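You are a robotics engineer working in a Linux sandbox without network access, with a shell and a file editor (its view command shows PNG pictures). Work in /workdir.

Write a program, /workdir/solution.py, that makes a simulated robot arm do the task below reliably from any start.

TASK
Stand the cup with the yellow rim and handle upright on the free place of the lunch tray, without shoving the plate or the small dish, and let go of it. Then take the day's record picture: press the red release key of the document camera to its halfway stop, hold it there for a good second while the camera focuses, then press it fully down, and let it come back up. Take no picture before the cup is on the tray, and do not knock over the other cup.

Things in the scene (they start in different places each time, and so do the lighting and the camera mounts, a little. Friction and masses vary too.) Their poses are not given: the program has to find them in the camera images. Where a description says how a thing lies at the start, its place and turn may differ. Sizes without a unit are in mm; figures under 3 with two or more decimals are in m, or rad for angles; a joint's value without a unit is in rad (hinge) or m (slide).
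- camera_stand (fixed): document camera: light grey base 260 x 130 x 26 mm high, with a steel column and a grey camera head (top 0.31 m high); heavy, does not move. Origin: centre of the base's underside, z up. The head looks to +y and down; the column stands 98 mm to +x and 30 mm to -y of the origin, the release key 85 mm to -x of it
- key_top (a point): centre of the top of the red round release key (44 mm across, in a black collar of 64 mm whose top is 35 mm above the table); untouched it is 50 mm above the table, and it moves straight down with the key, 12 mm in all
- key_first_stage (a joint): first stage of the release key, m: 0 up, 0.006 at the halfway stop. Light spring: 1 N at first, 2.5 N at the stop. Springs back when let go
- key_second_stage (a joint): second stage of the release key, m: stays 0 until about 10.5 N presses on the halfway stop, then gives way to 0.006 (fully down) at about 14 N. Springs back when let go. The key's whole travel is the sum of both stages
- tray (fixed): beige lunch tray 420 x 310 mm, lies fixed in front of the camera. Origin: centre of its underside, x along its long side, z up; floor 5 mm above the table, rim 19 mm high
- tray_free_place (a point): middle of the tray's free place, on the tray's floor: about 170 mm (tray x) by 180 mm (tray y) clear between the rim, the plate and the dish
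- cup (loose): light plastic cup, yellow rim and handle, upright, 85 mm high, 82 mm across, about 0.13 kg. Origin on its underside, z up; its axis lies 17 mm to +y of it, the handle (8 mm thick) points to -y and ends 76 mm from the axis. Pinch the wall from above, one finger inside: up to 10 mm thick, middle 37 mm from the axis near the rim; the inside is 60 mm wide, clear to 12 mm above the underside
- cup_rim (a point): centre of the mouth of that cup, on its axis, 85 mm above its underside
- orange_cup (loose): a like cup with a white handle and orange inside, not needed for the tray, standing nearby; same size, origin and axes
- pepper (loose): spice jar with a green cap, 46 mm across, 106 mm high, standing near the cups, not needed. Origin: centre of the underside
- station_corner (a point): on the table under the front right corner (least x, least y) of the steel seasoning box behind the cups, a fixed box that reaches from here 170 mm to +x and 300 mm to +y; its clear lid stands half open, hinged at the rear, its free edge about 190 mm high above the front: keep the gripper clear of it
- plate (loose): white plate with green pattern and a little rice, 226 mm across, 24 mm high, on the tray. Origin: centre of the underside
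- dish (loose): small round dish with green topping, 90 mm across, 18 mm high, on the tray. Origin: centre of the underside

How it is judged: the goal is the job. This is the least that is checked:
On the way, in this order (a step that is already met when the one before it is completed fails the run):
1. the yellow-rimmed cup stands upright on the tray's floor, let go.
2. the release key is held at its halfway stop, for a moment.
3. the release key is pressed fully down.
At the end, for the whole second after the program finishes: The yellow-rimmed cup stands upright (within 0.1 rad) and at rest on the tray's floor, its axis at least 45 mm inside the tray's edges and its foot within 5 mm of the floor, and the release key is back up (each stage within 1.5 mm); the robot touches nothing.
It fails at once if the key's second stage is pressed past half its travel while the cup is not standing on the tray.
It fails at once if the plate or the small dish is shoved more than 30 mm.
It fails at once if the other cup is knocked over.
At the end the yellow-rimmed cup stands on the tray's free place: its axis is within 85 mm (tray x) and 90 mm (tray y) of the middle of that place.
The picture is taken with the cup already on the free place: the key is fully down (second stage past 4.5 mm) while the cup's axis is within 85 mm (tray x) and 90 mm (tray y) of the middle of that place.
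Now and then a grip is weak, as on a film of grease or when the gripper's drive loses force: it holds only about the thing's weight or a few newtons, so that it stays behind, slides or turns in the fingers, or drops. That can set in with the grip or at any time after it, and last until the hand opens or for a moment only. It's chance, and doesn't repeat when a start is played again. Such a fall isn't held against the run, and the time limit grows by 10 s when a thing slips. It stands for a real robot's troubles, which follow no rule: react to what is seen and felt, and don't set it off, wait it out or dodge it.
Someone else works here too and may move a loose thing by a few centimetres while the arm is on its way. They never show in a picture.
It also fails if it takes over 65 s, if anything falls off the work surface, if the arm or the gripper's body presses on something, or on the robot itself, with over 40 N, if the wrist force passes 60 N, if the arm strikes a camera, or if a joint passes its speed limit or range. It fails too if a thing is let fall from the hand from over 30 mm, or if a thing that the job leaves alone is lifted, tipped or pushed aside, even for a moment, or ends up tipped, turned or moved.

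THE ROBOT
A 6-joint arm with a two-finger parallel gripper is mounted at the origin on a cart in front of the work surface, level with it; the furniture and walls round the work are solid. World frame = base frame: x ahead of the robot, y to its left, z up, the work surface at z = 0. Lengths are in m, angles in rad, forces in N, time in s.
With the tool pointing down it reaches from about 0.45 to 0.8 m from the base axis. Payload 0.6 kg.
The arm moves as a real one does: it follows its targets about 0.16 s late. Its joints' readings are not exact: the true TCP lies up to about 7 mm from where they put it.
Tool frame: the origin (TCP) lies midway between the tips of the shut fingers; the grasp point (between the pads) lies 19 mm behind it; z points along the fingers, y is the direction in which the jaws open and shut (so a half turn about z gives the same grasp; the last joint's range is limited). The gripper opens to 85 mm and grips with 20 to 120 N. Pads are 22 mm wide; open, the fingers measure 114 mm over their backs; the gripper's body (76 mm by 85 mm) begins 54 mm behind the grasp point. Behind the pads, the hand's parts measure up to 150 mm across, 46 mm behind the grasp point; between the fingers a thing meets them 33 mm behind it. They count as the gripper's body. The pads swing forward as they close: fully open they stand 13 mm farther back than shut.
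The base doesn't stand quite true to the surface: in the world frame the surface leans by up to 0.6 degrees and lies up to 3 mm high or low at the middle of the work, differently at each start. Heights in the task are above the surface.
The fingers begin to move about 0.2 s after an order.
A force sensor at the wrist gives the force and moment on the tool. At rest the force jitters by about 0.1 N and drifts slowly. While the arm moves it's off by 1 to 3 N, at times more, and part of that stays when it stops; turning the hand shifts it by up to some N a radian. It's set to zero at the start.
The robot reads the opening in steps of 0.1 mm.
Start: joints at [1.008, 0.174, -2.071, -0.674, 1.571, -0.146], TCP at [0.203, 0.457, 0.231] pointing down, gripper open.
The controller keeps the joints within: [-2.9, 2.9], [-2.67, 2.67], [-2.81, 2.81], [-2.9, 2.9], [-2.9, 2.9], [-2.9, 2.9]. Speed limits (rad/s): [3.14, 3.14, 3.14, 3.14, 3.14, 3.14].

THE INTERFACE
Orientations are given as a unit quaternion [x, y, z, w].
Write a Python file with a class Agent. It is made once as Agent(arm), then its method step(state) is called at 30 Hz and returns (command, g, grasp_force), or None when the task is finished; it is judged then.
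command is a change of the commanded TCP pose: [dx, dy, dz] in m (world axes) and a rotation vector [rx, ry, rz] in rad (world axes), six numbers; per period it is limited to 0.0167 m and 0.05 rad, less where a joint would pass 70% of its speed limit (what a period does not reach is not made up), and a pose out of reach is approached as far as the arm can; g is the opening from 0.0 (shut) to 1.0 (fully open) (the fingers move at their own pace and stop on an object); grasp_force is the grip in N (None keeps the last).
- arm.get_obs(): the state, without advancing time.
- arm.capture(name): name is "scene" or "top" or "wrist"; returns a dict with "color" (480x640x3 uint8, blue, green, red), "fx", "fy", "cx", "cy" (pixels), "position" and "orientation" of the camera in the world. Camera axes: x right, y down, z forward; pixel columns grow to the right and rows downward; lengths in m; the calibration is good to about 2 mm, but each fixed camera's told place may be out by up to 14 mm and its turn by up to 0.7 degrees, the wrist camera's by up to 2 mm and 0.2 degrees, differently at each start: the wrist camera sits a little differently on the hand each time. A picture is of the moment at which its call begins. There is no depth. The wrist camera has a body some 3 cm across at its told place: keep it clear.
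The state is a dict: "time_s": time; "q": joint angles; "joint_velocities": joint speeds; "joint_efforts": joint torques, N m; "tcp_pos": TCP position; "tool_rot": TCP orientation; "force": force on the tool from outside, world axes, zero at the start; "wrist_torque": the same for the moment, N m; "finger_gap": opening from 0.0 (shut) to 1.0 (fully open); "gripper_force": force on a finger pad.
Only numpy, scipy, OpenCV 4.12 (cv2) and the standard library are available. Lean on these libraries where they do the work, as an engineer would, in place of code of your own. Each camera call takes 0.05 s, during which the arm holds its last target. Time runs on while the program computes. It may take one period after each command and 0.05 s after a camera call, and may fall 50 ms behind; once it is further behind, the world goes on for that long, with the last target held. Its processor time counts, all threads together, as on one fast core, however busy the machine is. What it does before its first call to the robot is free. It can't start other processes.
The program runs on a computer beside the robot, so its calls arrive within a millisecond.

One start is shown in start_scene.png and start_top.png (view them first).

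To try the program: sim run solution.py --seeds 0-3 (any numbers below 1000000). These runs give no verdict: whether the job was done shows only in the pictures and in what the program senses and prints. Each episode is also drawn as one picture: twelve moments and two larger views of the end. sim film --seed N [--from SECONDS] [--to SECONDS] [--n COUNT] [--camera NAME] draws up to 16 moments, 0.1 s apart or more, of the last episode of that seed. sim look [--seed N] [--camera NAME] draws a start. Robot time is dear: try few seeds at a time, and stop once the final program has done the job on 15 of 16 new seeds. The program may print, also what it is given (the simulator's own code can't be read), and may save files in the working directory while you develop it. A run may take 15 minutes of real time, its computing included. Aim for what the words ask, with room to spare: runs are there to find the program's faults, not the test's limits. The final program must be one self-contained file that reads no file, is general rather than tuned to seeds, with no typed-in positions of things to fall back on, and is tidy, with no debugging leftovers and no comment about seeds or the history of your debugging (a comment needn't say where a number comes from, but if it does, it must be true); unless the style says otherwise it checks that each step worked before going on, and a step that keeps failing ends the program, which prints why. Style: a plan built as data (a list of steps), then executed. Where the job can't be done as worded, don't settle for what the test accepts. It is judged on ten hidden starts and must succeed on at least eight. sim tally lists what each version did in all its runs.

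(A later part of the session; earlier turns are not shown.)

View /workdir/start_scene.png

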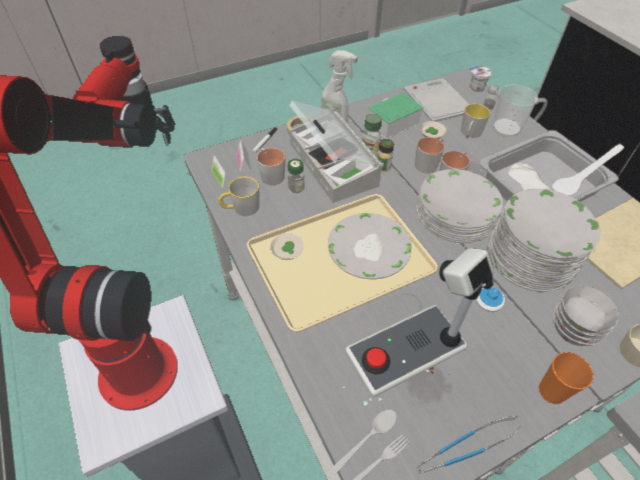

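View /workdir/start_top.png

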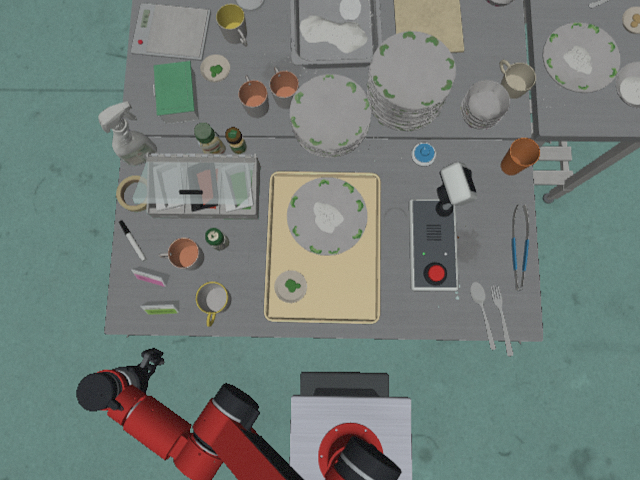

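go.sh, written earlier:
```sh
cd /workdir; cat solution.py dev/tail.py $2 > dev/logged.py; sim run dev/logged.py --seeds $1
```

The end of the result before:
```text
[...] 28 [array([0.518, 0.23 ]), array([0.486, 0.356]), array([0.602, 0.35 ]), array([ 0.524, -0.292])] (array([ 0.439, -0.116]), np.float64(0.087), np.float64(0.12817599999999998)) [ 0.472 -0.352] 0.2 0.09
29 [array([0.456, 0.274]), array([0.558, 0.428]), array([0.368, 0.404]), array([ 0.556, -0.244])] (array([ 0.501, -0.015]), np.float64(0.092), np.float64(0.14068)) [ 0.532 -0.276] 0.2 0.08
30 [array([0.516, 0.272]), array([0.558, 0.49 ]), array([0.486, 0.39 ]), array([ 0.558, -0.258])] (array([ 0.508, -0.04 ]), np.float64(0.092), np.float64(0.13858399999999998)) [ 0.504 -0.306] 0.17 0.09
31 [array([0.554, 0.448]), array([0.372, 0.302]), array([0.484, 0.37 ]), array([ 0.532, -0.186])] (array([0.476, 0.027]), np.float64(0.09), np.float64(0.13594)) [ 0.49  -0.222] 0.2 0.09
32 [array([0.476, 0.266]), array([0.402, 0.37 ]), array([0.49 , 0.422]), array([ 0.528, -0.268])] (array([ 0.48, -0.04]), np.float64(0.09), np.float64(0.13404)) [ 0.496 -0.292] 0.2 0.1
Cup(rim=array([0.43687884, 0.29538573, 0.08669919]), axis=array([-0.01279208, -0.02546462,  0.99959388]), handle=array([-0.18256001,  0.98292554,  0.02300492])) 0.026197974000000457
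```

```bash
cd /workdir; bash dev/go.sh 0-1
```

```text
seed 0: ran (46.46 s, 0.12 s of it while the program computed)
  peaks (forces smoothed over 0.04 s; joint_speed as a share of its limit): {'wrist_N': 29.02, 'joint_speed': 0.34}
  printed:
      ok survey 0.0-3.8 rim[0.446 0.304 0.085] lean0.000 gap85.0 yaw0.00 z0.2412
      ok find_cup 3.8-6.3 rim[0.4362 0.2964 0.0873] lean0.040 gap28.0 yaw0.00 z0.2412
      ok line_up 6.3-8.2 rim[0.4354 0.296  0.0841] lean0.045 gap28.0 yaw-0.35 z0.1148
      ok grip 8.2-10.6 rim[0.4368 0.2965 0.0852] lean0.068 gap3.2 yaw-0.35 z0.0509
    slip 11.8917 0.002571896955503513 Cup(rim=array([0.43010704, 0.2969862 , 0.15925603]), axis=array([-0.022281  , -0.01486934,  0.99964117]), handle=array([-0.22182184,  0.97480271,  0.02355304]))
      ok carry 10.6-15.2 rim[ 0.5422 -0.027   0.1264] lean0.028 gap2.6 yaw-0.17 z0.1036
      ok set_down 15.2-17.9 rim[ 0.545  -0.0351  0.0867] lean0.003 gap28.0 yaw-0.17 z0.0653
    19.7 s, check_cup: the cup does not stand flat on the free place
      ok find_cup 19.7-20.9 rim[ 0.5475 -0.037   0.0896] lean0.065 gap28.0 yaw-0.17 z0.2412
      ok line_up 20.9-23.4 rim[ 0.5469 -0.0368  0.088 ] lean0.022 gap28.0 yaw-1.05 z0.1171
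      ok grip 23.4-25.8 rim[ 0.5465 -0.035   0.0883] lean0.040 gap4.3 yaw-1.05 z0.0536
      ok carry 25.8-26.6 rim[ 0.5429 -0.0332  0.1121] lean0.032 gap4.3 yaw-1.05 z0.0884
      ok set_down 26.6-29.2 rim[ 0.5453 -0.0344  0.0879] lean0.002 gap28.0 yaw-1.05 z0.0526
      ok check_cup 29.2-31.0 rim[ 0.5477 -0.037   0.0882] lean0.042 gap28.0 yaw-1.05 z0.1809
    key [ 0.534 -0.302] 4930
      ok find_key 31.0-32.5 rim[ 0.5477 -0.037   0.0882] lean0.042 gap0.0 yaw-1.57 z0.1613
      ok press_halfway 32.5-40.0 rim[ 0.5477 -0.037   0.0882] lean0.042 gap0.0 yaw-1.57 z0.0403
      ok press_fully 40.0-43.0 rim[ 0.5477 -0.037   0.0882] lean0.042 gap0.0 yaw-1.57 z0.0338
    key (array([ 0.534, -0.302]), 4871)
      ok release_key 43.0-45.1 rim[ 0.5477 -0.037   0.0882] lean0.042 gap0.0 yaw-1.57 z0.1613
    Done: the cup stands on the tray and the picture is taken.
    log /workdir/dev/logs/15163268.pkl err {'top': array([-0.004,  0.006]), 'scene': array([0.004, 0.008])}
seed 1: ran (15.89 s, 0.16 s of it while the program computed)
  peaks (forces smoothed over 0.04 s; joint_speed as a share of its limit): {'wrist_N': 13.64, 'joint_speed': 0.31}
  printed:
      ok survey 0.0-4.0 rim[0.408 0.238 0.085] lean0.000 gap85.0 yaw0.00 z0.2403
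      ok find_cup 4.0-6.2 rim[0.4028 0.2382 0.0813] lean0.084 gap28.0 yaw0.00 z0.2401
      ok line_up 6.2-7.7 rim[0.4034 0.2376 0.0819] lean0.031 gap28.0 yaw0.00 z0.1139
      ok grip 7.7-10.0 rim[0.4045 0.2404 0.083 ] lean0.065 gap4.6 yaw0.00 z0.0548
    slip 12.1083 0.0039255269320843085 None
    12.7 s, carry: the cup slipped from the fingers
    14.1 s, find_cup: no standing cup is seen under the hand
    14.5 s, find_cup: no standing cup is seen under the hand
    Giving up: find_cup has failed 2 times.
    log /workdir/dev/logs/15129844.pkl err {'top': array([ 0.01 , -0.014]), 'scene': array([-0.006,  0.01 ])}
seed 0 drawn, picture: /workdir/pics/film_4_0.png
seed 1 drawn, picture: /workdir/pics/film_4_1.png
2 run
```

```bash
cd /workdir; cat > dev/show.py <<'E'
import sys,pickle,cv2,numpy as np
np.set_printoptions(precision=4,suppress=True,linewidth=200)
log,pics=pickle.load(open(f'dev/logs/{sys.argv[1]}.pkl','rb')); a,b=float(sys.argv[2]),float(sys.argv[3]); k=int(sys.argv[4]) if len(sys.argv)>4 else 3
if k:
  for tag,s,t,o in [l for l in log if a<=l[1]['time_s']<=b][::k]:
    print(f"{s['time_s']:.2f} {tag} tcp{s['tcp_pos']} tz{t[2]:.4f} F{s['force'].round(1)} M{s['wrist_torque'].round(2)} gap{s['finger_gap']*85:.1f} gf{s['gripper_force']:.1f}")
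im=[]
for n,s,c in pics:
    if a<=s['time_s']<=b:
        i=cv2.resize(c['color'],(480,360)); cv2.putText(i,f"{s['time_s']:.2f}",(5,25),0,.8,(0,0,255),2); im.append(i)
im=im[:16]
while len(im)%4: im.append(im[0]*0)
if im: cv2.imwrite('m.png',np.vstack([np.hstack(im[i:i+4]) for i in range(0,len(im),4)]))
E
python3 dev/show.py 15163268 32.5 44.5 4 | cut -c1-110;  python3 dev/show.py 15163268 9.5 12.5 2;  python3 dev/show.py 15163268 15.5 18 3; echo; python3 dev/show.py 15129844 9.6 14.2 2; sim film --seed 1 --from 10 --to 13 --n 16
```

View /workdir/m.png

```text
32.54 press_halfway tcp[ 0.535  -0.2975  0.1614] tz0.1578 F[-0.2 -0.6 -0.2] M[-0.01  0.02 -0.01] gap0.0 gf0.0
32.67 press_halfway tcp[ 0.5354 -0.2981  0.1606] tz0.1425 F[-0.4 -0.7  0.5] M[-0.01  0.02 -0.02] gap0.0 gf0.0
32.81 press_halfway tcp[ 0.5362 -0.2994  0.1509] tz0.1185 F[-0.1 -0.9  1.3] M[-0.03  0.01 -0.01] gap0.0 gf0.0
32.94 press_halfway tcp[ 0.5356 -0.2999  0.1292] tz0.0929 F[-0.2 -0.9 -0.1] M[-0.02  0.02 -0.01] gap0.0 gf0.0
33.08 press_halfway tcp[ 0.5353 -0.3008  0.1041] tz0.0724 F[ 0.6 -0.6 -0. ] M[-0.02 -0.01 -0.  ] gap0.0 gf0.0
33.21 press_halfway tcp[ 0.5347 -0.3014  0.0811] tz0.0640 F[ 1.  -0.2 -0.8] M[-0.03 -0.   -0.01] gap0.0 gf0.0
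33.34 press_halfway tcp[ 0.5341 -0.3015  0.0675] tz0.0640 F[ 0.1 -0.9 -0.8] M[-0.01  0.01 -0.  ] gap0.0 gf0.0
33.48 press_halfway tcp[ 0.5353 -0.3024  0.0665] tz0.0640 F[-0.1 -0.6  0.1] M[-0.02  0.    0.  ] gap0.0 gf0.0
33.61 press_halfway tcp[ 0.5354 -0.3025  0.0664] tz0.0640 F[-0.1 -0.7 -0. ] M[-0.02  0.01 -0.02] gap0.0 gf0.0
33.74 press_halfway tcp[ 0.5344 -0.3022  0.0647] tz0.0640 F[-0.1 -0.9 -0.6] M[-0.01  0.   -0.02] gap0.0 gf0.0
33.88 press_halfway tcp[ 0.5334 -0.3018  0.0631] tz0.0640 F[ 0.1 -1.   0.2] M[-0.03 -0.01 -0.02] gap0.0 gf0.0
34.01 press_halfway tcp[ 0.5335 -0.3019  0.0631] tz0.0640 F[ 0.  -1.2  0.2] M[-0.02  0.   -0.  ] gap0.0 gf0.0
34.14 press_halfway tcp[ 0.5335 -0.3019  0.0631] tz0.0633 F[-0.  -1.2  0.4] M[-0.02 -0.01 -0.01] gap0.0 gf0.0
34.27 press_halfway tcp[ 0.5335 -0.3018  0.0627] tz0.0620 F[ 0.1 -1.1  0.4] M[-0.02 -0.   -0.01] gap0.0 gf0.0
34.41 press_halfway tcp[ 0.5334 -0.3017  0.0614] tz0.0607 F[ 0.3 -1.   0. ] M[-0.03 -0.01 -0.01] gap0.0 gf0.0
34.54 press_halfway tcp[ 0.5334 -0.3017  0.06  ] tz0.0593 F[-0.2 -0.5  0.6] M[-0.03 -0.01 -0.  ] gap0.0 gf0.0
34.67 press_halfway tcp[ 0.5334 -0.3017  0.0587] tz0.0580 F[-0.1 -0.4  0.6] M[-0.    0.01 -0.01] gap0.0 gf0.0
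34.81 press_halfway tcp[ 0.5334 -0.3017  0.0574] tz0.0567 F[ 0.2 -0.8  0.3] M[-0.02 -0.   -0.02] gap0.0 gf0.0
34.94 press_halfway tcp[ 0.5334 -0.3017  0.0561] tz0.0553 F[ 0.2 -0.8 -0.4] M[-0.02 -0.    0.  ] gap0.0 gf0.0
35.08 press_halfway tcp[ 0.5334 -0.3017  0.0548] tz0.0540 F[ 0.1 -0.9 -0.1] M[-0.02  0.02 -0.01] gap0.0 gf0.0
35.21 press_halfway tcp[ 0.5334 -0.3017  0.0534] tz0.0527 F[-0.2 -0.7 -0. ] M[-0.02  0.    0.  ] gap0.0 gf0.0
35.34 press_halfway tcp[ 0.5334 -0.3017  0.0521] tz0.0513 F[-0.  -0.9  0.4] M[-0.02  0.   -0.  ] gap0.0 gf0.0
35.48 press_halfway tcp[ 0.5334 -0.3016  0.0507] tz0.0500 F[-0.5 -1.  -0.1] M[-0.02 -0.01 -0.01] gap0.0 gf0.0
35.61 press_halfway tcp[ 0.5333 -0.3016  0.0493] tz0.0487 F[-0.2 -1.2 -0. ] M[-0.03  0.01 -0.  ] gap0.0 gf0.0
35.74 press_halfway tcp[ 0.5333 -0.3016  0.048 ] tz0.0473 F[-0.4 -0.9 -0.2] M[-0.02  0.01 -0.01] gap0.0 gf0.0
35.88 press_halfway tcp[ 0.5332 -0.3015  0.0466] tz0.0460 F[-0.6 -1.1  0. ] M[-0.03  0.01 -0.01] gap0.0 gf0.0
36.01 press_halfway tcp[ 0.5333 -0.3015  0.0454] tz0.0451 F[-0.5 -0.5  1.6] M[0.03 0.07 0.01] gap0.0 gf0.5
36.14 press_halfway tcp[ 0.5333 -0.3015  0.0442] tz0.0445 F[-0.5 -0.3  1.4] M[ 0.08  0.09 -0.02] gap0.0 gf0.6
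36.27 press_halfway tcp[ 0.5333 -0.3016  0.0436] tz0.0439 F[-0.5  0.   1.6] M[0.12 0.15 0.  ] gap0.0 gf0.7
36.41 press_halfway tcp[ 0.5333 -0.3016  0.043 ] tz0.0434 F[-1.3  0.2  1.2] M[ 0.15  0.22 -0.01] gap0.0 gf0.7
36.54 press_halfway tcp[ 0.5333 -0.3016  0.0424] tz0.0428 F[-1.4  0.3  1.6] M[ 0.18  0.27 -0.01] gap0.0 gf0.8
36.67 press_halfway tcp[ 0.5333 -0.3016  0.0419] tz0.0423 F[-1.5  0.4  1.9] M[0.23 0.31 0.  ] gap0.0 gf0.9
36.81 press_halfway tcp[ 0.5334 -0.3016  0.0413] tz0.0417 F[-1.8  0.4  2.1] M[ 0.24  0.32 -0.01] gap0.0 gf1.0
36.94 press_halfway tcp[ 0.5334 -0.3016  0.0408] tz0.0412 F[-1.4  0.8  2.3] M[ 0.28  0.35 -0.01] gap0.0 gf1.0
37.08 press_halfway tcp[ 0.5334 -0.3017  0.0404] tz0.0408 F[-2.1  0.8  3.1] M[ 0.34  0.43 -0.  ] gap0.0 gf1.6
37.21 press_halfway tcp[ 0.5336 -0.3017  0.0403] tz0.0406 F[-3.8  1.9  5.9] M[ 0.59  0.82 -0.  ] gap0.0 gf2.9
37.34 press_halfway tcp[ 0.5337 -0.3018  0.0402] tz0.0406 F[-5.1  2.6  7.7] M[0.74 1.07 0.  ] gap0.0 gf3.7
37.48 press_halfway tcp[ 0.5337 -0.3018  0.0402] tz0.0407 F[-5.   2.7  7.8] M[ 0.76  1.1  -0.01] gap0.0 gf3.8
37.61 press_halfway tcp[ 0.5337 -0.3018  0.0402] tz0.0409 F[-5.3  2.5  7.8] M[ 0.76  1.08 -0.01] gap0.0 gf3.8
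37.74 press_halfway tcp[ 0.5337 -0.3018  0.0402] tz0.0410 F[-5.4  2.6  7.9] M[0.76 1.08 0.  ] gap0.0 gf3.8
37.88 press_halfway tcp[ 0.5337 -0.3018  0.0402] tz0.0411 F[-5.2  2.6  7.8] M[ 0.78  1.09 -0.01] gap0.0 gf3.8
38.01 press_halfway tcp[ 0.5337 -0.3018  0.0402] tz0.0412 F[-5.1  2.6  7.8] M[ 0.77  1.08 -0.01] gap0.0 gf3.8
38.14 press_halfway tcp[ 0.5337 -0.3018  0.0402] tz0.0413 F[-5.4  2.6  7.8] M[ 0.77  1.08 -0.  ] gap0.0 gf3.8
38.27 press_halfway tcp[ 0.5337 -0.3018  0.0402] tz0.0415 F[-5.2  2.5  7.8] M[ 0.77  1.08 -0.01] gap0.0 gf3.8
38.41 press_halfway tcp[ 0.5337 -0.3018  0.0402] tz0.0416 F[-5.1  2.4  7.9] M[ 0.77  1.09 -0.01] gap0.0 gf3.8
38.54 press_halfway tcp[ 0.5336 -0.3018  0.0403] tz0.0416 F[-4.5  2.3  7. ] M[ 0.7   0.99 -0.  ] gap0.0 gf3.4
38.67 press_halfway tcp[ 0.5336 -0.3018  0.0403] tz0.0416 F[-4.4  2.2  6.6] M[ 0.65  0.92 -0.01] gap0.0 gf3.2
38.81 press_halfway tcp[ 0.5336 -0.3018  0.0403] tz0.0416 F[-4.4  2.2  6.5] M[ 0.64  0.91 -0.01] gap0.0 gf3.2
38.94 press_halfway tcp[ 0.5336 -0.3018  0.0403] tz0.0416 F[-4.1  2.3  6.3] M[ 0.63  0.91 -0.  ] gap0.0 gf3.2
39.08 press_halfway tcp[ 0.5336 -0.3018  0.0403] tz0.0415 F[-4.1  2.1  6.5] M[0.65 0.9  0.  ] gap0.0 gf3.2
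39.21 press_halfway tcp[ 0.5336 -0.3018  0.0403] tz0.0415 F[-4.3  2.1  6.6] M[ 0.65  0.9  -0.02] gap0.0 gf3.2
39.34 press_halfway tcp[ 0.5336 -0.3018  0.0403] tz0.0415 F[-4.2  2.1  6.6] M[0.65 0.91 0.  ] gap0.0 gf3.2
39.48 press_halfway tcp[ 0.5336 -0.3018  0.0403] tz0.0415 F[-4.3  2.3  6.6] M[ 0.64  0.91 -0.  ] gap0.0 gf3.2
39.61 press_halfway tcp[ 0.5336 -0.3018  0.0403] tz0.0414 F[-4.2  2.3  6.6] M[ 0.64  0.91 -0.01] gap0.0 gf3.2
39.74 press_halfway tcp[ 0.5336 -0.3018  0.0403] tz0.0414 F[-4.2  2.2  6.5] M[ 0.65  0.9  -0.01] gap0.0 gf3.2
39.88 press_halfway tcp[ 0.5336 -0.3018  0.0403] tz0.0414 F[-4.3  2.3  6.5] M[ 0.66  0.9  -0.  ] gap0.0 gf3.2
40.01 press_fully tcp[ 0.5336 -0.3018  0.0403] tz0.0408 F[-4.4  2.1  6.5] M[ 0.65  0.9  -0.  ] gap0.0 gf3.2
40.14 press_fully tcp[ 0.5336 -0.3018  0.0403] tz0.0398 F[-4.3  2.1  6.6] M[0.65 0.91 0.  ] gap0.0 gf3.2
40.27 press_fully tcp[ 0.5338 -0.3019  0.0401] tz0.0387 F[-6.7  3.8 10.2] M[ 0.98  1.4  -0.02] gap0.0 gf4.8
40.41 press_fully tcp[ 0.5338 -0.3019  0.0392] tz0.0376 F[-7.3  4.4 10.5] M[1.02 1.46 0.  ] gap0.0 gf5.1
40.54 press_fully tcp[ 0.5338 -0.3019  0.0382] tz0.0366 F[-7.4  4.5 11.1] M[ 1.08  1.53 -0.01] gap0.0 gf5.4
40.67 press_fully tcp[ 0.5338 -0.3019  0.0372] tz0.0355 F[-7.9  4.9 11.6] M[ 1.15  1.61 -0.01] gap0.0 gf5.7
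40.81 press_fully tcp[ 0.5338 -0.3019  0.0362] tz0.0345 F[-8.2  5.3 12. ] M[ 1.21  1.71 -0.01] gap0.0 gf5.9
40.94 press_fully tcp[ 0.5339 -0.3019  0.0353] tz0.0336 F[-9.2  5.4 12.9] M[ 1.26  1.79 -0.01] gap0.0 gf6.2
41.08 press_fully tcp[ 0.5339 -0.3019  0.0344] tz0.0328 F[-9.2  5.7 13.2] M[ 1.31  1.84 -0.02] gap0.0 gf6.5
41.21 press_fully tcp[ 0.5341 -0.302   0.034 ] tz0.0321 F[-11.4   7.1  17.3] M[ 1.65  2.35 -0.02] gap0.0 gf8.6
41.34 press_fully tcp[ 0.5342 -0.3021  0.0339] tz0.0320 F[-13.7   9.   20.8] M[ 2.    2.87 -0.01] gap0.0 gf10.
41.48 press_fully tcp[ 0.5343 -0.3022  0.0338] tz0.0321 F[-14.7   9.8  22.5] M[ 2.15  3.1  -0.03] gap0.0 gf11.
41.61 press_fully tcp[ 0.5343 -0.3022  0.0338] tz0.0322 F[-14.9   9.9  22.6] M[ 2.16  3.11 -0.01] gap0.0 gf11.
41.74 press_fully tcp[ 0.5343 -0.3022  0.0338] tz0.0323 F[-14.9   9.9  22.4] M[ 2.18  3.11 -0.01] gap0.0 gf11.
41.88 press_fully tcp[ 0.5343 -0.3022  0.0338] tz0.0324 F[-14.8   9.9  22.5] M[ 2.16  3.12 -0.03] gap0.0 gf11.
42.01 press_fully tcp[ 0.5343 -0.3022  0.0338] tz0.0325 F[-15.    9.8  22.5] M[ 2.15  3.11 -0.02] gap0.0 gf11.
42.14 press_fully tcp[ 0.5343 -0.3022  0.0338] tz0.0327 F[-15.    9.9  22.4] M[ 2.17  3.1  -0.01] gap0.0 gf11.
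42.27 press_fully tcp[ 0.5343 -0.3022  0.0338] tz0.0328 F[-14.9   9.8  22.4] M[ 2.16  3.11 -0.01] gap0.0 gf11.
42.41 press_fully tcp[ 0.5343 -0.3022  0.0338] tz0.0329 F[-14.8   9.8  22.4] M[ 2.16  3.12 -0.02] gap0.0 gf11.
42.54 press_fully tcp[ 0.5343 -0.3022  0.0338] tz0.0330 F[-14.7   9.7  22. ] M[ 2.12  3.05 -0.02] gap0.0 gf10.
42.67 press_fully tcp[ 0.5343 -0.3022  0.0338] tz0.0330 F[-14.2   9.5  21.3] M[ 2.07  2.97 -0.01] gap0.0 gf10.
42.81 press_fully tcp[ 0.5343 -0.3021  0.0338] tz0.0330 F[-13.9   9.3  21. ] M[ 2.04  2.93 -0.01] gap0.0 gf10.
42.94 press_fully tcp[ 0.5343 -0.3021  0.0338] tz0.0330 F[-14.1   9.4  20.9] M[ 2.04  2.92 -0.01] gap0.0 gf10.
43.08 release_key tcp[ 0.5343 -0.3022  0.0339] tz0.0349 F[-13.8   9.2  21.1] M[ 2.04  2.92 -0.01] gap0.0 gf10.
43.21 release_key tcp[ 0.5339 -0.3019  0.0341] tz0.0395 F[-9.1  5.9 13. ] M[ 1.37  1.92 -0.01] gap0.0 gf6.5
43.34 release_key tcp[ 0.5339 -0.3019  0.0371] tz0.0457 F[-8.6  5.  10.8] M[ 1.21  1.72 -0.02] gap0.0 gf5.5
43.48 release_key tcp[ 0.5343 -0.3023  0.0422] tz0.0520 F[-0.  -0.2  1.7] M[ 0.17  0.12 -0.01] gap0.0 gf0.8
43.61 release_key tcp[ 0.5339 -0.3022  0.0481] tz0.0572 F[ 0.  -1.2  0. ] M[-0.04 -0.01 -0.01] gap0.0 gf0.0
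43.74 release_key tcp[ 0.5336 -0.3019  0.0537] tz0.0599 F[-0.5 -0.6  0.3] M[-0.01  0.01  0.  ] gap0.0 gf0.0
43.88 release_key tcp[ 0.5336 -0.3019  0.0577] tz0.0667 F[ 0.3 -1.1 -0.1] M[-0.03 -0.01 -0.02] gap0.0 gf0.0
44.01 release_key tcp[ 0.5322 -0.301   0.0612] tz0.0907 F[-0.2 -1.  -1.2] M[-0.02  0.01 -0.01] gap0.0 gf0.0
44.14 release_key tcp[ 0.532  -0.3008  0.0792] tz0.1217 F[-0.1  0.1 -0.6] M[-0.02 -0.   -0.  ] gap0.0 gf0.0
44.27 release_key tcp[ 0.5327 -0.3013  0.1078] tz0.1486 F[ 0.6 -0.3 -0.5] M[-0.02  0.    0.01] gap0.0 gf0.0
44.41 release_key tcp[ 0.5334 -0.3018  0.1369] tz0.1600 F[-0.7 -0.3 -0.5] M[-0.02  0.   -0.01] gap0.0 gf0.0
9.53 grip tcp[0.4231 0.2606 0.0742] tz0.0651 F[ 0.4 -0.4 -0.1] M[-0.04 -0.   -0.01] gap28.0 gf0.0
9.59 grip tcp[0.423  0.2608 0.0703] tz0.0615 F[ 0.7 -0.5  0.4] M[-0.04 -0.   -0.  ] gap28.0 gf0.0
9.66 grip tcp[0.4229 0.261  0.0665] tz0.0582 F[ 0.4 -1.2  0.2] M[-0.05  0.01 -0.01] gap28.0 gf0.0
9.72 grip tcp[0.4228 0.2612 0.0627] tz0.0554 F[ 0.3 -0.6 -0.4] M[-0.05 -0.   -0.  ] gap28.0 gf0.0
9.79 grip tcp[0.4226 0.2613 0.0592] tz0.0532 F[ 0.  -0.2 -0.1] M[-0.04 -0.   -0.  ] gap28.0 gf0.0
9.86 grip tcp[0.4224 0.2614 0.0561] tz0.0518 F[-0.2 -0.4 -0.1] M[-0.03  0.    0.  ] gap28.0 gf0.0
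9.93 grip tcp[0.4222 0.2615 0.0534] tz0.0513 F[ 0.5 -0.5  0. ] M[-0.04  0.   -0.01] gap28.0 gf0.0
9.99 grip tcp[0.422  0.2615 0.0514] tz0.0513 F[-0.2 -0.4 -0.4] M[-0.06  0.03 -0.  ] gap28.0 gf0.0
10.06 grip tcp[0.4219 0.2615 0.0503] tz0.0513 F[ 0.5  0.1 -0.2] M[-0.04  0.    0.  ] gap28.0 gf0.0
10.12 grip tcp[0.422  0.2616 0.0499] tz0.0513 F[ 0.4  0.1 -0.1] M[-0.03  0.   -0.  ] gap28.0 gf0.0
10.19 grip tcp[0.4222 0.2617 0.0499] tz0.0513 F[0.6 0.  0.2] M[-0.04 -0.   -0.01] gap28.0 gf0.0
10.26 grip tcp[0.4224 0.2618 0.05  ] tz0.0513 F[ 0.2 -0.3 -0. ] M[-0.04  0.01 -0.01] gap28.0 gf0.0
10.32 grip tcp[0.4225 0.2618 0.05  ] tz0.0513 F[ 0.3 -0.3  0.1] M[-0.04  0.01 -0.01] gap24.5 gf0.0
10.39 grip tcp[0.4225 0.2618 0.0499] tz0.0513 F[ 0.4 -0.4 -0.3] M[-0.05  0.    0.  ] gap14.8 gf0.0
10.46 grip tcp[0.4225 0.2619 0.0499] tz0.0513 F[-1.5  0.9  2. ] M[-0.11  0.15 -0.11] gap4.9 gf8.6
10.53 grip tcp[0.4235 0.2625 0.0509] tz0.0513 F[-0.  -0.5  4.2] M[ 0.03 -0.07 -0.04] gap3.2 gf70.8
10.59 carry tcp[0.4235 0.2624 0.0509] tz0.0516 F[ 0.4 -0.9  3.6] M[ 0.07 -0.03 -0.01] gap3.2 gf70.7
10.76 carry tcp[0.4235 0.2624 0.0508] tz0.0541 F[ 0.  -1.3  4.1] M[ 0.14 -0.07 -0.02] gap3.2 gf70.6
10.82 carry tcp[0.4235 0.2624 0.0508] tz0.0586 F[ 0.6 -1.2  4.5] M[ 0.14 -0.19 -0.04] gap3.2 gf70.6
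10.89 carry tcp[0.4228 0.2621 0.0511] tz0.0649 F[1.3 0.  0.4] M[ 0.14 -0.18 -0.03] gap3.2 gf70.5
11.01 carry tcp[0.4209 0.2613 0.0552] tz0.0727 F[ 0.1 -0.5 -2. ] M[-0.1   0.06  0.  ] gap3.2 gf70.8
11.07 carry tcp[0.4214 0.2614 0.0596] tz0.0814 F[ 0.2 -0.4 -2.7] M[-0.12  0.02 -0.01] gap3.2 gf70.8
11.14 carry tcp[0.421  0.2614 0.0654] tz0.0909 F[-0.6 -0.5 -2.1] M[-0.11  0.06 -0.01] gap3.2 gf70.8
11.26 carry tcp[0.4216 0.2622 0.079 ] tz0.1008 F[ 0.  -0.6 -0.4] M[-0.07  0.03 -0.01] gap3.2 gf70.8
11.32 carry tcp[0.421  0.2617 0.0846] tz0.1106 F[-0.5 -0.8 -3. ] M[-0.11  0.08 -0.01] gap3.2 gf60.8
11.39 carry tcp[0.42   0.2616 0.0918] tz0.1201 F[ 0.2 -0.5 -2.5] M[-0.14  0.1  -0.  ] gap4.1 gf26.3
11.51 carry tcp[0.4208 0.2625 0.1078] tz0.1289 F[ 0.6 -0.  -0.5] M[-0.03  0.04 -0.  ] gap4.3 gf12.3
11.57 carry tcp[0.4197 0.2619 0.1134] tz0.1366 F[ 0.1 -0.5 -2.1] M[-0.07  0.16  0.02] gap2.6 gf60.9
11.64 carry tcp[0.4189 0.2618 0.1203] tz0.1399 F[-0.1 -0.8 -1. ] M[-0.1   0.11 -0.  ] gap2.6 gf61.0
11.76 carry tcp[0.4188 0.2621 0.1331] tz0.1399 F[-0.2 -0.7 -0.1] M[-0.09  0.12 -0.  ] gap2.6 gf60.9
11.82 carry tcp[0.4189 0.2621 0.1362] tz0.1399 F[ 0.3 -0.5 -0.8] M[-0.1   0.09 -0.01] gap2.6 gf60.9
11.89 carry tcp[0.4186 0.262  0.137 ] tz0.1406 F[ 0.8 -0.7 -1.8] M[-0.11  0.09 -0.01] gap2.6 gf60.9
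12.01 carry tcp[0.4187 0.2619 0.1373] tz0.1450 F[ 0.7 -0.7 -2.1] M[-0.11  0.08 -0.  ] gap2.6 gf60.9
12.07 carry tcp[0.4184 0.2617 0.1376] tz0.1517 F[ 0.6 -0.2 -2.3] M[-0.1   0.07 -0.  ] gap2.6 gf60.9
12.14 carry tcp[0.4178 0.2614 0.1396] tz0.1585 F[ 0.4 -0.7 -3. ] M[-0.13  0.12  0.01] gap2.6 gf61.0
12.26 carry tcp[0.4186 0.2618 0.1491] tz0.1629 F[ 0.3  0.6 -0.8] M[-0.05  0.05 -0.01] gap2.6 gf61.0
12.32 carry tcp[0.4183 0.2615 0.1531] tz0.1636 F[ 0.1 -0.  -1.7] M[-0.09  0.08  0.  ] gap2.6 gf60.9
12.39 carry tcp[0.4178 0.2614 0.157 ] tz0.1636 F[-0.3 -0.2 -2. ] M[-0.08  0.1  -0.  ] gap2.6 gf61.0
12.46 carry tcp[0.4184 0.2613 0.1604] tz0.1636 F[-0.   0.6 -0.8] M[-0.01  0.07 -0.  ] gap2.6 gf61.0
15.53 set_down tcp[ 0.5397 -0.0717  0.0926] tz0.0832 F[ 0.2 -0.7 -2.4] M[-0.11  0.06 -0.02] gap2.6 gf60.9
15.62 set_down tcp[ 0.5396 -0.0717  0.0866] tz0.0826 F[ 1.4 -0.  -1.4] M[-0.08  0.03  0.  ] gap2.6 gf61.0
15.72 set_down tcp[ 0.5389 -0.0717  0.082 ] tz0.0826 F[ 0.6 -0.2 -2. ] M[-0.08  0.06  0.01] gap2.6 gf60.9
15.82 set_down tcp[ 0.5394 -0.0719  0.0814] tz0.0826 F[ 0.1 -0.3 -1.7] M[-0.09  0.06 -0.01] gap2.6 gf61.0
15.93 set_down tcp[ 0.5397 -0.0719  0.0815] tz0.0826 F[-0.  -0.  -1.7] M[-0.08  0.07 -0.02] gap2.6 gf60.9
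16.02 set_down tcp[ 0.5396 -0.072   0.0814] tz0.0814 F[ 0.1 -0.3 -1.4] M[-0.07  0.07  0.  ] gap2.6 gf60.9
16.12 set_down tcp[ 0.5397 -0.072   0.081 ] tz0.0802 F[ 0.2 -0.  -1.6] M[-0.07  0.07  0.  ] gap2.6 gf60.9
16.23 set_down tcp[ 0.5395 -0.072   0.0798] tz0.0790 F[ 0.4 -0.3 -1.4] M[-0.08  0.05 -0.  ] gap2.6 gf60.9
16.32 set_down tcp[ 0.5394 -0.0719  0.0785] tz0.0778 F[-0.1 -0.4 -1.2] M[-0.07  0.07  0.01] gap2.6 gf60.9
16.43 set_down tcp[ 0.5394 -0.0719  0.0773] tz0.0766 F[-0.  -0.3 -1.5] M[-0.08  0.07 -0.  ] gap2.6 gf60.9
16.52 set_down tcp[ 0.5394 -0.0719  0.0761] tz0.0754 F[ 0.4 -0.1 -1.4] M[-0.09  0.05 -0.01] gap2.6 gf60.9
16.62 set_down tcp[ 0.5394 -0.0719  0.0749] tz0.0742 F[ 0.1 -0.1 -1.6] M[-0.07  0.06  0.  ] gap2.6 gf60.9
16.73 set_down tcp[ 0.5394 -0.0719  0.0737] tz0.0730 F[ 0.2  0.1 -1.8] M[-0.08  0.06  0.  ] gap2.6 gf60.9
16.82 set_down tcp[ 0.5394 -0.0719  0.0725] tz0.0718 F[ 0.5 -0.3 -1.5] M[-0.09  0.05 -0.01] gap2.6 gf60.9
16.93 set_down tcp[ 0.5394 -0.0719  0.0713] tz0.0706 F[ 0.7 -0.7 -1.6] M[-0.09  0.06 -0.02] gap2.6 gf60.9
17.02 set_down tcp[ 0.5394 -0.0719  0.0701] tz0.0694 F[ 0.2 -0.5 -1. ] M[-0.07  0.05 -0.01] gap2.6 gf60.9
17.12 set_down tcp[ 0.5394 -0.0719  0.0689] tz0.0682 F[ 0.2 -0.3 -0.9] M[-0.08  0.05 -0.  ] gap2.6 gf60.9
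17.23 set_down tcp[ 0.5394 -0.0719  0.0677] tz0.0670 F[ 0.3 -0.6 -1.5] M[-0.09  0.07 -0.01] gap2.6 gf60.9
17.32 set_down tcp[ 0.54   -0.0721  0.0672] tz0.0658 F[-0.6 -1.   1.9] M[-0.01  0.24  0.05] gap2.6 gf60.7
17.43 set_down tcp[ 0.5405 -0.0725  0.0667] tz0.0671 F[-1.1 -1.9  5.3] M[0.04 0.38 0.07] gap2.6 gf61.2
17.52 set_down tcp[ 0.5405 -0.0725  0.0667] tz0.0671 F[-1.3 -2.   5.4] M[-0.    0.41  0.06] gap2.6 gf61.2
17.62 set_down tcp[ 0.5403 -0.0724  0.0663] tz0.0671 F[ 0.3 -1.2  0. ] M[-0.1   0.03 -0.  ] gap6.1 gf0.0
17.73 set_down tcp[ 0.5393 -0.072   0.0654] tz0.0671 F[-0.2 -0.1 -0.3] M[-0.03  0.04  0.02] gap20.7 gf0.0
17.82 set_down tcp[ 0.5393 -0.0719  0.0653] tz0.0671 F[ 0.2  0.1 -0. ] M[ 0.    0.04 -0.01] gap28.0 gf0.0
17.93 check_cup tcp[ 0.5394 -0.072   0.0655] tz0.0688 F[ 0.4 -0.1  0.1] M[-0.02  0.01 -0.  ] gap28.0 gf0.0

9.62 grip tcp[0.4016 0.1983 0.0524] tz0.0521 F[-0.1  0.2  0.5] M[ 0.04 -0.05  0.01] gap28.0 gf0.0
9.69 grip tcp[0.4016 0.1983 0.0524] tz0.0521 F[0.1 0.4 0.4] M[ 0.04 -0.06  0.  ] gap28.0 gf0.0
9.76 grip tcp[0.4016 0.1983 0.0524] tz0.0521 F[-0.2  0.3  0.4] M[ 0.04 -0.05  0.01] gap24.5 gf0.0
9.82 grip tcp[0.4016 0.1983 0.0523] tz0.0521 F[-0.3  0.3  0.4] M[ 0.03 -0.05  0.  ] gap14.8 gf0.0
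9.89 grip tcp[0.4023 0.1991 0.053 ] tz0.0521 F[-1.6 -1.6 13.7] M[ 0.85  0.42 -0.03] gap5.4 gf52.5
9.96 grip tcp[0.4042 0.2009 0.0551] tz0.0521 F[-2.  -0.7 14.7] M[0.59 0.62 0.12] gap4.6 gf59.5
10.03 carry tcp[0.4042 0.2005 0.0548] tz0.0524 F[-1.6 -0.3 13.3] M[0.79 0.61 0.1 ] gap4.6 gf60.8
10.19 carry tcp[0.4038 0.2002 0.0546] tz0.0548 F[-0.1  0.8  8.6] M[ 0.51 -0.09 -0.03] gap3.9 gf62.6
10.26 carry tcp[0.4038 0.2001 0.0545] tz0.0593 F[0.7 0.8 7.3] M[ 0.67 -0.14 -0.01] gap3.9 gf62.8
10.32 carry tcp[0.4031 0.1999 0.0551] tz0.0655 F[1.2 1.4 2.9] M[ 0.54 -0.31 -0.04] gap3.9 gf60.9
10.44 carry tcp[0.3997 0.1981 0.0577] tz0.0731 F[-0.6  0.1 -1.8] M[-0.04  0.01  0.02] gap3.9 gf60.4
10.51 carry tcp[0.4    0.198  0.0615] tz0.0817 F[ 0.4 -0.2 -2.7] M[-0.03 -0.05  0.01] gap3.9 gf60.4
10.57 carry tcp[0.4003 0.198  0.0675] tz0.0912 F[-0.1  0.2 -2.8] M[-0.01 -0.04 -0.  ] gap3.9 gf60.4
10.69 carry tcp[0.4015 0.1982 0.0806] tz0.1010 F[-0.1 -0.  -1. ] M[ 0.   -0.08 -0.01] gap3.9 gf60.5
10.76 carry tcp[0.401  0.1978 0.0862] tz0.1109 F[-0.6  0.2 -3. ] M[-0.04 -0.02  0.  ] gap3.9 gf60.5
10.82 carry tcp[0.4003 0.1976 0.0935] tz0.1206 F[-0.9  1.2 -2.3] M[-0.02 -0.01  0.02] gap3.9 gf60.5
10.94 carry tcp[0.4011 0.1978 0.109 ] tz0.1297 F[0.2 1.  0.1] M[-0.   -0.07  0.01] gap3.9 gf60.5
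11.01 carry tcp[0.4001 0.1972 0.1147] tz0.1378 F[-0.5 -0.4 -2.6] M[-0.08 -0.    0.01] gap3.9 gf60.5
11.07 carry tcp[0.3994 0.197  0.1218] tz0.1448 F[-1.1  0.3 -1.5] M[-0.05  0.01  0.01] gap3.9 gf60.5
11.19 carry tcp[0.4007 0.1973 0.1355] tz0.1502 F[-0.3  0.5 -0.3] M[-0.03 -0.04  0.01] gap3.9 gf60.5
11.26 carry tcp[0.4004 0.197  0.1401] tz0.1536 F[ 0.   0.1 -1.9] M[-0.09  0.    0.01] gap3.9 gf60.5
11.32 carry tcp[0.4003 0.197  0.1448] tz0.1548 F[-0.5  0.8 -2. ] M[-0.07  0.02  0.01] gap3.9 gf60.5
11.44 carry tcp[0.4017 0.1973 0.1521] tz0.1548 F[-0.2 -0.4 -1.3] M[-0.08 -0.01 -0.  ] gap3.9 gf60.5
11.51 carry tcp[0.4017 0.1971 0.1534] tz0.1548 F[ 0.1  0.2 -1.8] M[-0.04  0.02  0.  ] gap3.9 gf60.5
11.57 carry tcp[0.4019 0.1955 0.1538] tz0.1548 F[-0.8  1.  -2.4] M[0.01 0.08 0.01] gap3.9 gf60.5
11.69 carry tcp[0.4057 0.1849 0.1547] tz0.1548 F[-0.3 -0.5 -2. ] M[-0.14 -0.02  0.01] gap3.9 gf60.5
11.76 carry tcp[0.4069 0.1785 0.1544] tz0.1548 F[-0.4  1.6 -1.9] M[0.07 0.06 0.  ] gap3.9 gf60.5
11.82 carry tcp[0.4094 0.1689 0.1543] tz0.1548 F[-0.3  1.1 -1.6] M[-0.04  0.02  0.  ] gap3.9 gf60.5
11.94 carry tcp[0.4158 0.1466 0.1545] tz0.1548 F[ 0.6 -1.9 -1.5] M[-0.23 -0.04  0.  ] gap3.9 gf60.5
12.01 carry tcp[0.4181 0.1378 0.1545] tz0.1548 F[ 0.9 -1.8 -1.8] M[-0.19 -0.03 -0.  ] gap3.9 gf60.5
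12.07 carry tcp[0.4191 0.134  0.1546] tz0.1548 F[ 0.3 -0.4 -2.1] M[-0.15 -0.01  0.  ] gap3.9 gf60.5
12.19 carry tcp[0.4195 0.1323 0.1547] tz0.1548 F[-0.2  0.3 -1.8] M[-0.09  0.01  0.01] gap3.9 gf60.4
12.26 carry tcp[0.4195 0.1321 0.1547] tz0.1548 F[-0.3  0.5 -1.7] M[-0.07  0.01  0.01] gap3.9 gf60.4
12.32 carry tcp[0.4195 0.1321 0.1547] tz0.1548 F[-0.1  0.3 -1.7] M[-0.07  0.    0.01] gap3.9 gf60.4
12.39 carry tcp[0.4196 0.1321 0.1548] tz0.1548 F[-0.3  0.2 -0.4] M[0.   0.01 0.01] gap7.4 gf0.0
12.46 carry tcp[0.4203 0.1321 0.1555] tz0.1548 F[-0.3  0.3  0.9] M[-0.   -0.04  0.  ] gap17.2 gf0.0
12.53 carry tcp[0.42   0.132  0.1553] tz0.1548 F[-0.6  0.3  0.4] M[-0.01 -0.    0.01] gap26.8 gf0.0
12.59 carry tcp[0.4202 0.132  0.1555] tz0.1548 F[-0.1  0.9  0.6] M[-0.01 -0.01  0.  ] gap28.0 gf0.0
12.66 find_cup tcp[0.4201 0.1319 0.1554] tz0.1556 F[-0.7  0.5  0.5] M[-0.02 -0.01  0.02] gap28.0 gf0.0
12.72 find_cup tcp[0.4201 0.1318 0.1553] tz0.1612 F[-0.5  0.4  0.5] M[-0.01 -0.01  0.01] gap28.0 gf0.0
12.79 find_cup tcp[0.4196 0.1317 0.1555] tz0.1709 F[-0.3  0.2  0. ] M[-0.01 -0.02  0.  ] gap28.0 gf0.0
12.86 find_cup tcp[0.418  0.1315 0.1572] tz0.1835 F[-0.7  0.4 -1.6] M[0.01 0.01 0.01] gap28.0 gf0.0
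12.93 find_cup tcp[0.418  0.1314 0.1638] tz0.1974 F[ 0.3  0.2 -0.3] M[-0.01 -0.   -0.  ] gap28.0 gf0.0
12.99 find_cup tcp[0.4184 0.1315 0.1739] tz0.2114 F[ 0.2 -0.6 -0.4] M[-0.01 -0.   -0.01] gap28.0 gf0.0
13.06 find_cup tcp[0.4188 0.1316 0.1862] tz0.2239 F[-0.5  0.4 -0.6] M[-0. -0. -0.] gap28.0 gf0.0
13.12 find_cup tcp[0.4192 0.1316 0.1996] tz0.2337 F[0.1 0.8 0.5] M[-0.02  0.    0.  ] gap28.0 gf0.0
13.19 find_cup tcp[0.4196 0.1317 0.2128] tz0.2392 F[-0.6  0.5  0.7] M[-0.01  0.01 -0.  ] gap28.0 gf0.0
13.26 find_cup tcp[0.4199 0.1318 0.2244] tz0.2400 F[0.2 0.6 0.3] M[-0.   -0.    0.01] gap28.0 gf0.0
13.32 find_cup tcp[0.4202 0.1318 0.233 ] tz0.2400 F[0.3 0.5 0.6] M[-0.01  0.    0.01] gap28.0 gf0.0
13.39 find_cup tcp[0.42   0.1321 0.2374] tz0.2400 F[-0.2 -0.5  0.7] M[-0.09 -0.02  0.  ] gap28.0 gf0.0
13.46 find_cup tcp[0.4191 0.1353 0.2385] tz0.2400 F[ 0.1 -0.9  0.4] M[-0.07 -0.01  0.01] gap28.0 gf0.0
13.53 find_cup tcp[0.4179 0.1421 0.239 ] tz0.2400 F[-0.2 -1.1 -0.9] M[-0.08  0.02 -0.01] gap28.0 gf0.0
13.59 find_cup tcp[0.4169 0.1521 0.2395] tz0.2400 F[-0.2 -1.2 -0.1] M[-0.04 -0.01  0.  ] gap28.0 gf0.0
13.66 find_cup tcp[0.4152 0.1636 0.2392] tz0.2400 F[ 0.4 -0.1  0.3] M[-0.02 -0.01  0.  ] gap28.0 gf0.0
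13.72 find_cup tcp[0.4138 0.1756 0.2391] tz0.2400 F[-0.3  0.2 -0.6] M[0.01 0.   0.01] gap28.0 gf0.0
13.79 find_cup tcp[0.4125 0.1864 0.2391] tz0.2400 F[ 0.2  0.7 -0.2] M[0.04 0.01 0.01] gap28.0 gf0.0
13.86 find_cup tcp[0.4115 0.1944 0.2391] tz0.2400 F[-0.4  1.3 -0.8] M[0.08 0.04 0.  ] gap28.0 gf0.0
13.93 find_cup tcp[0.4112 0.1986 0.2392] tz0.2400 F[-0.4  0.8 -0.4] M[ 0.04  0.01 -0.01] gap28.0 gf0.0
13.99 find_cup tcp[0.4113 0.2004 0.2395] tz0.2400 F[0.2 0.2 0.2] M[ 0.02  0.01 -0.  ] gap28.0 gf0.0
14.06 find_cup tcp[0.4114 0.2011 0.2396] tz0.2400 F[-0.1  0.3  0. ] M[-0.01  0.    0.01] gap28.0 gf0.0
14.12 find_cup tcp[0.4115 0.2013 0.2398] tz0.2400 F[-0.1  0.3  0.1] M[-0.    0.01 -0.  ] gap28.0 gf0.0
picture: /workdir/pics/part_0_1.png
```

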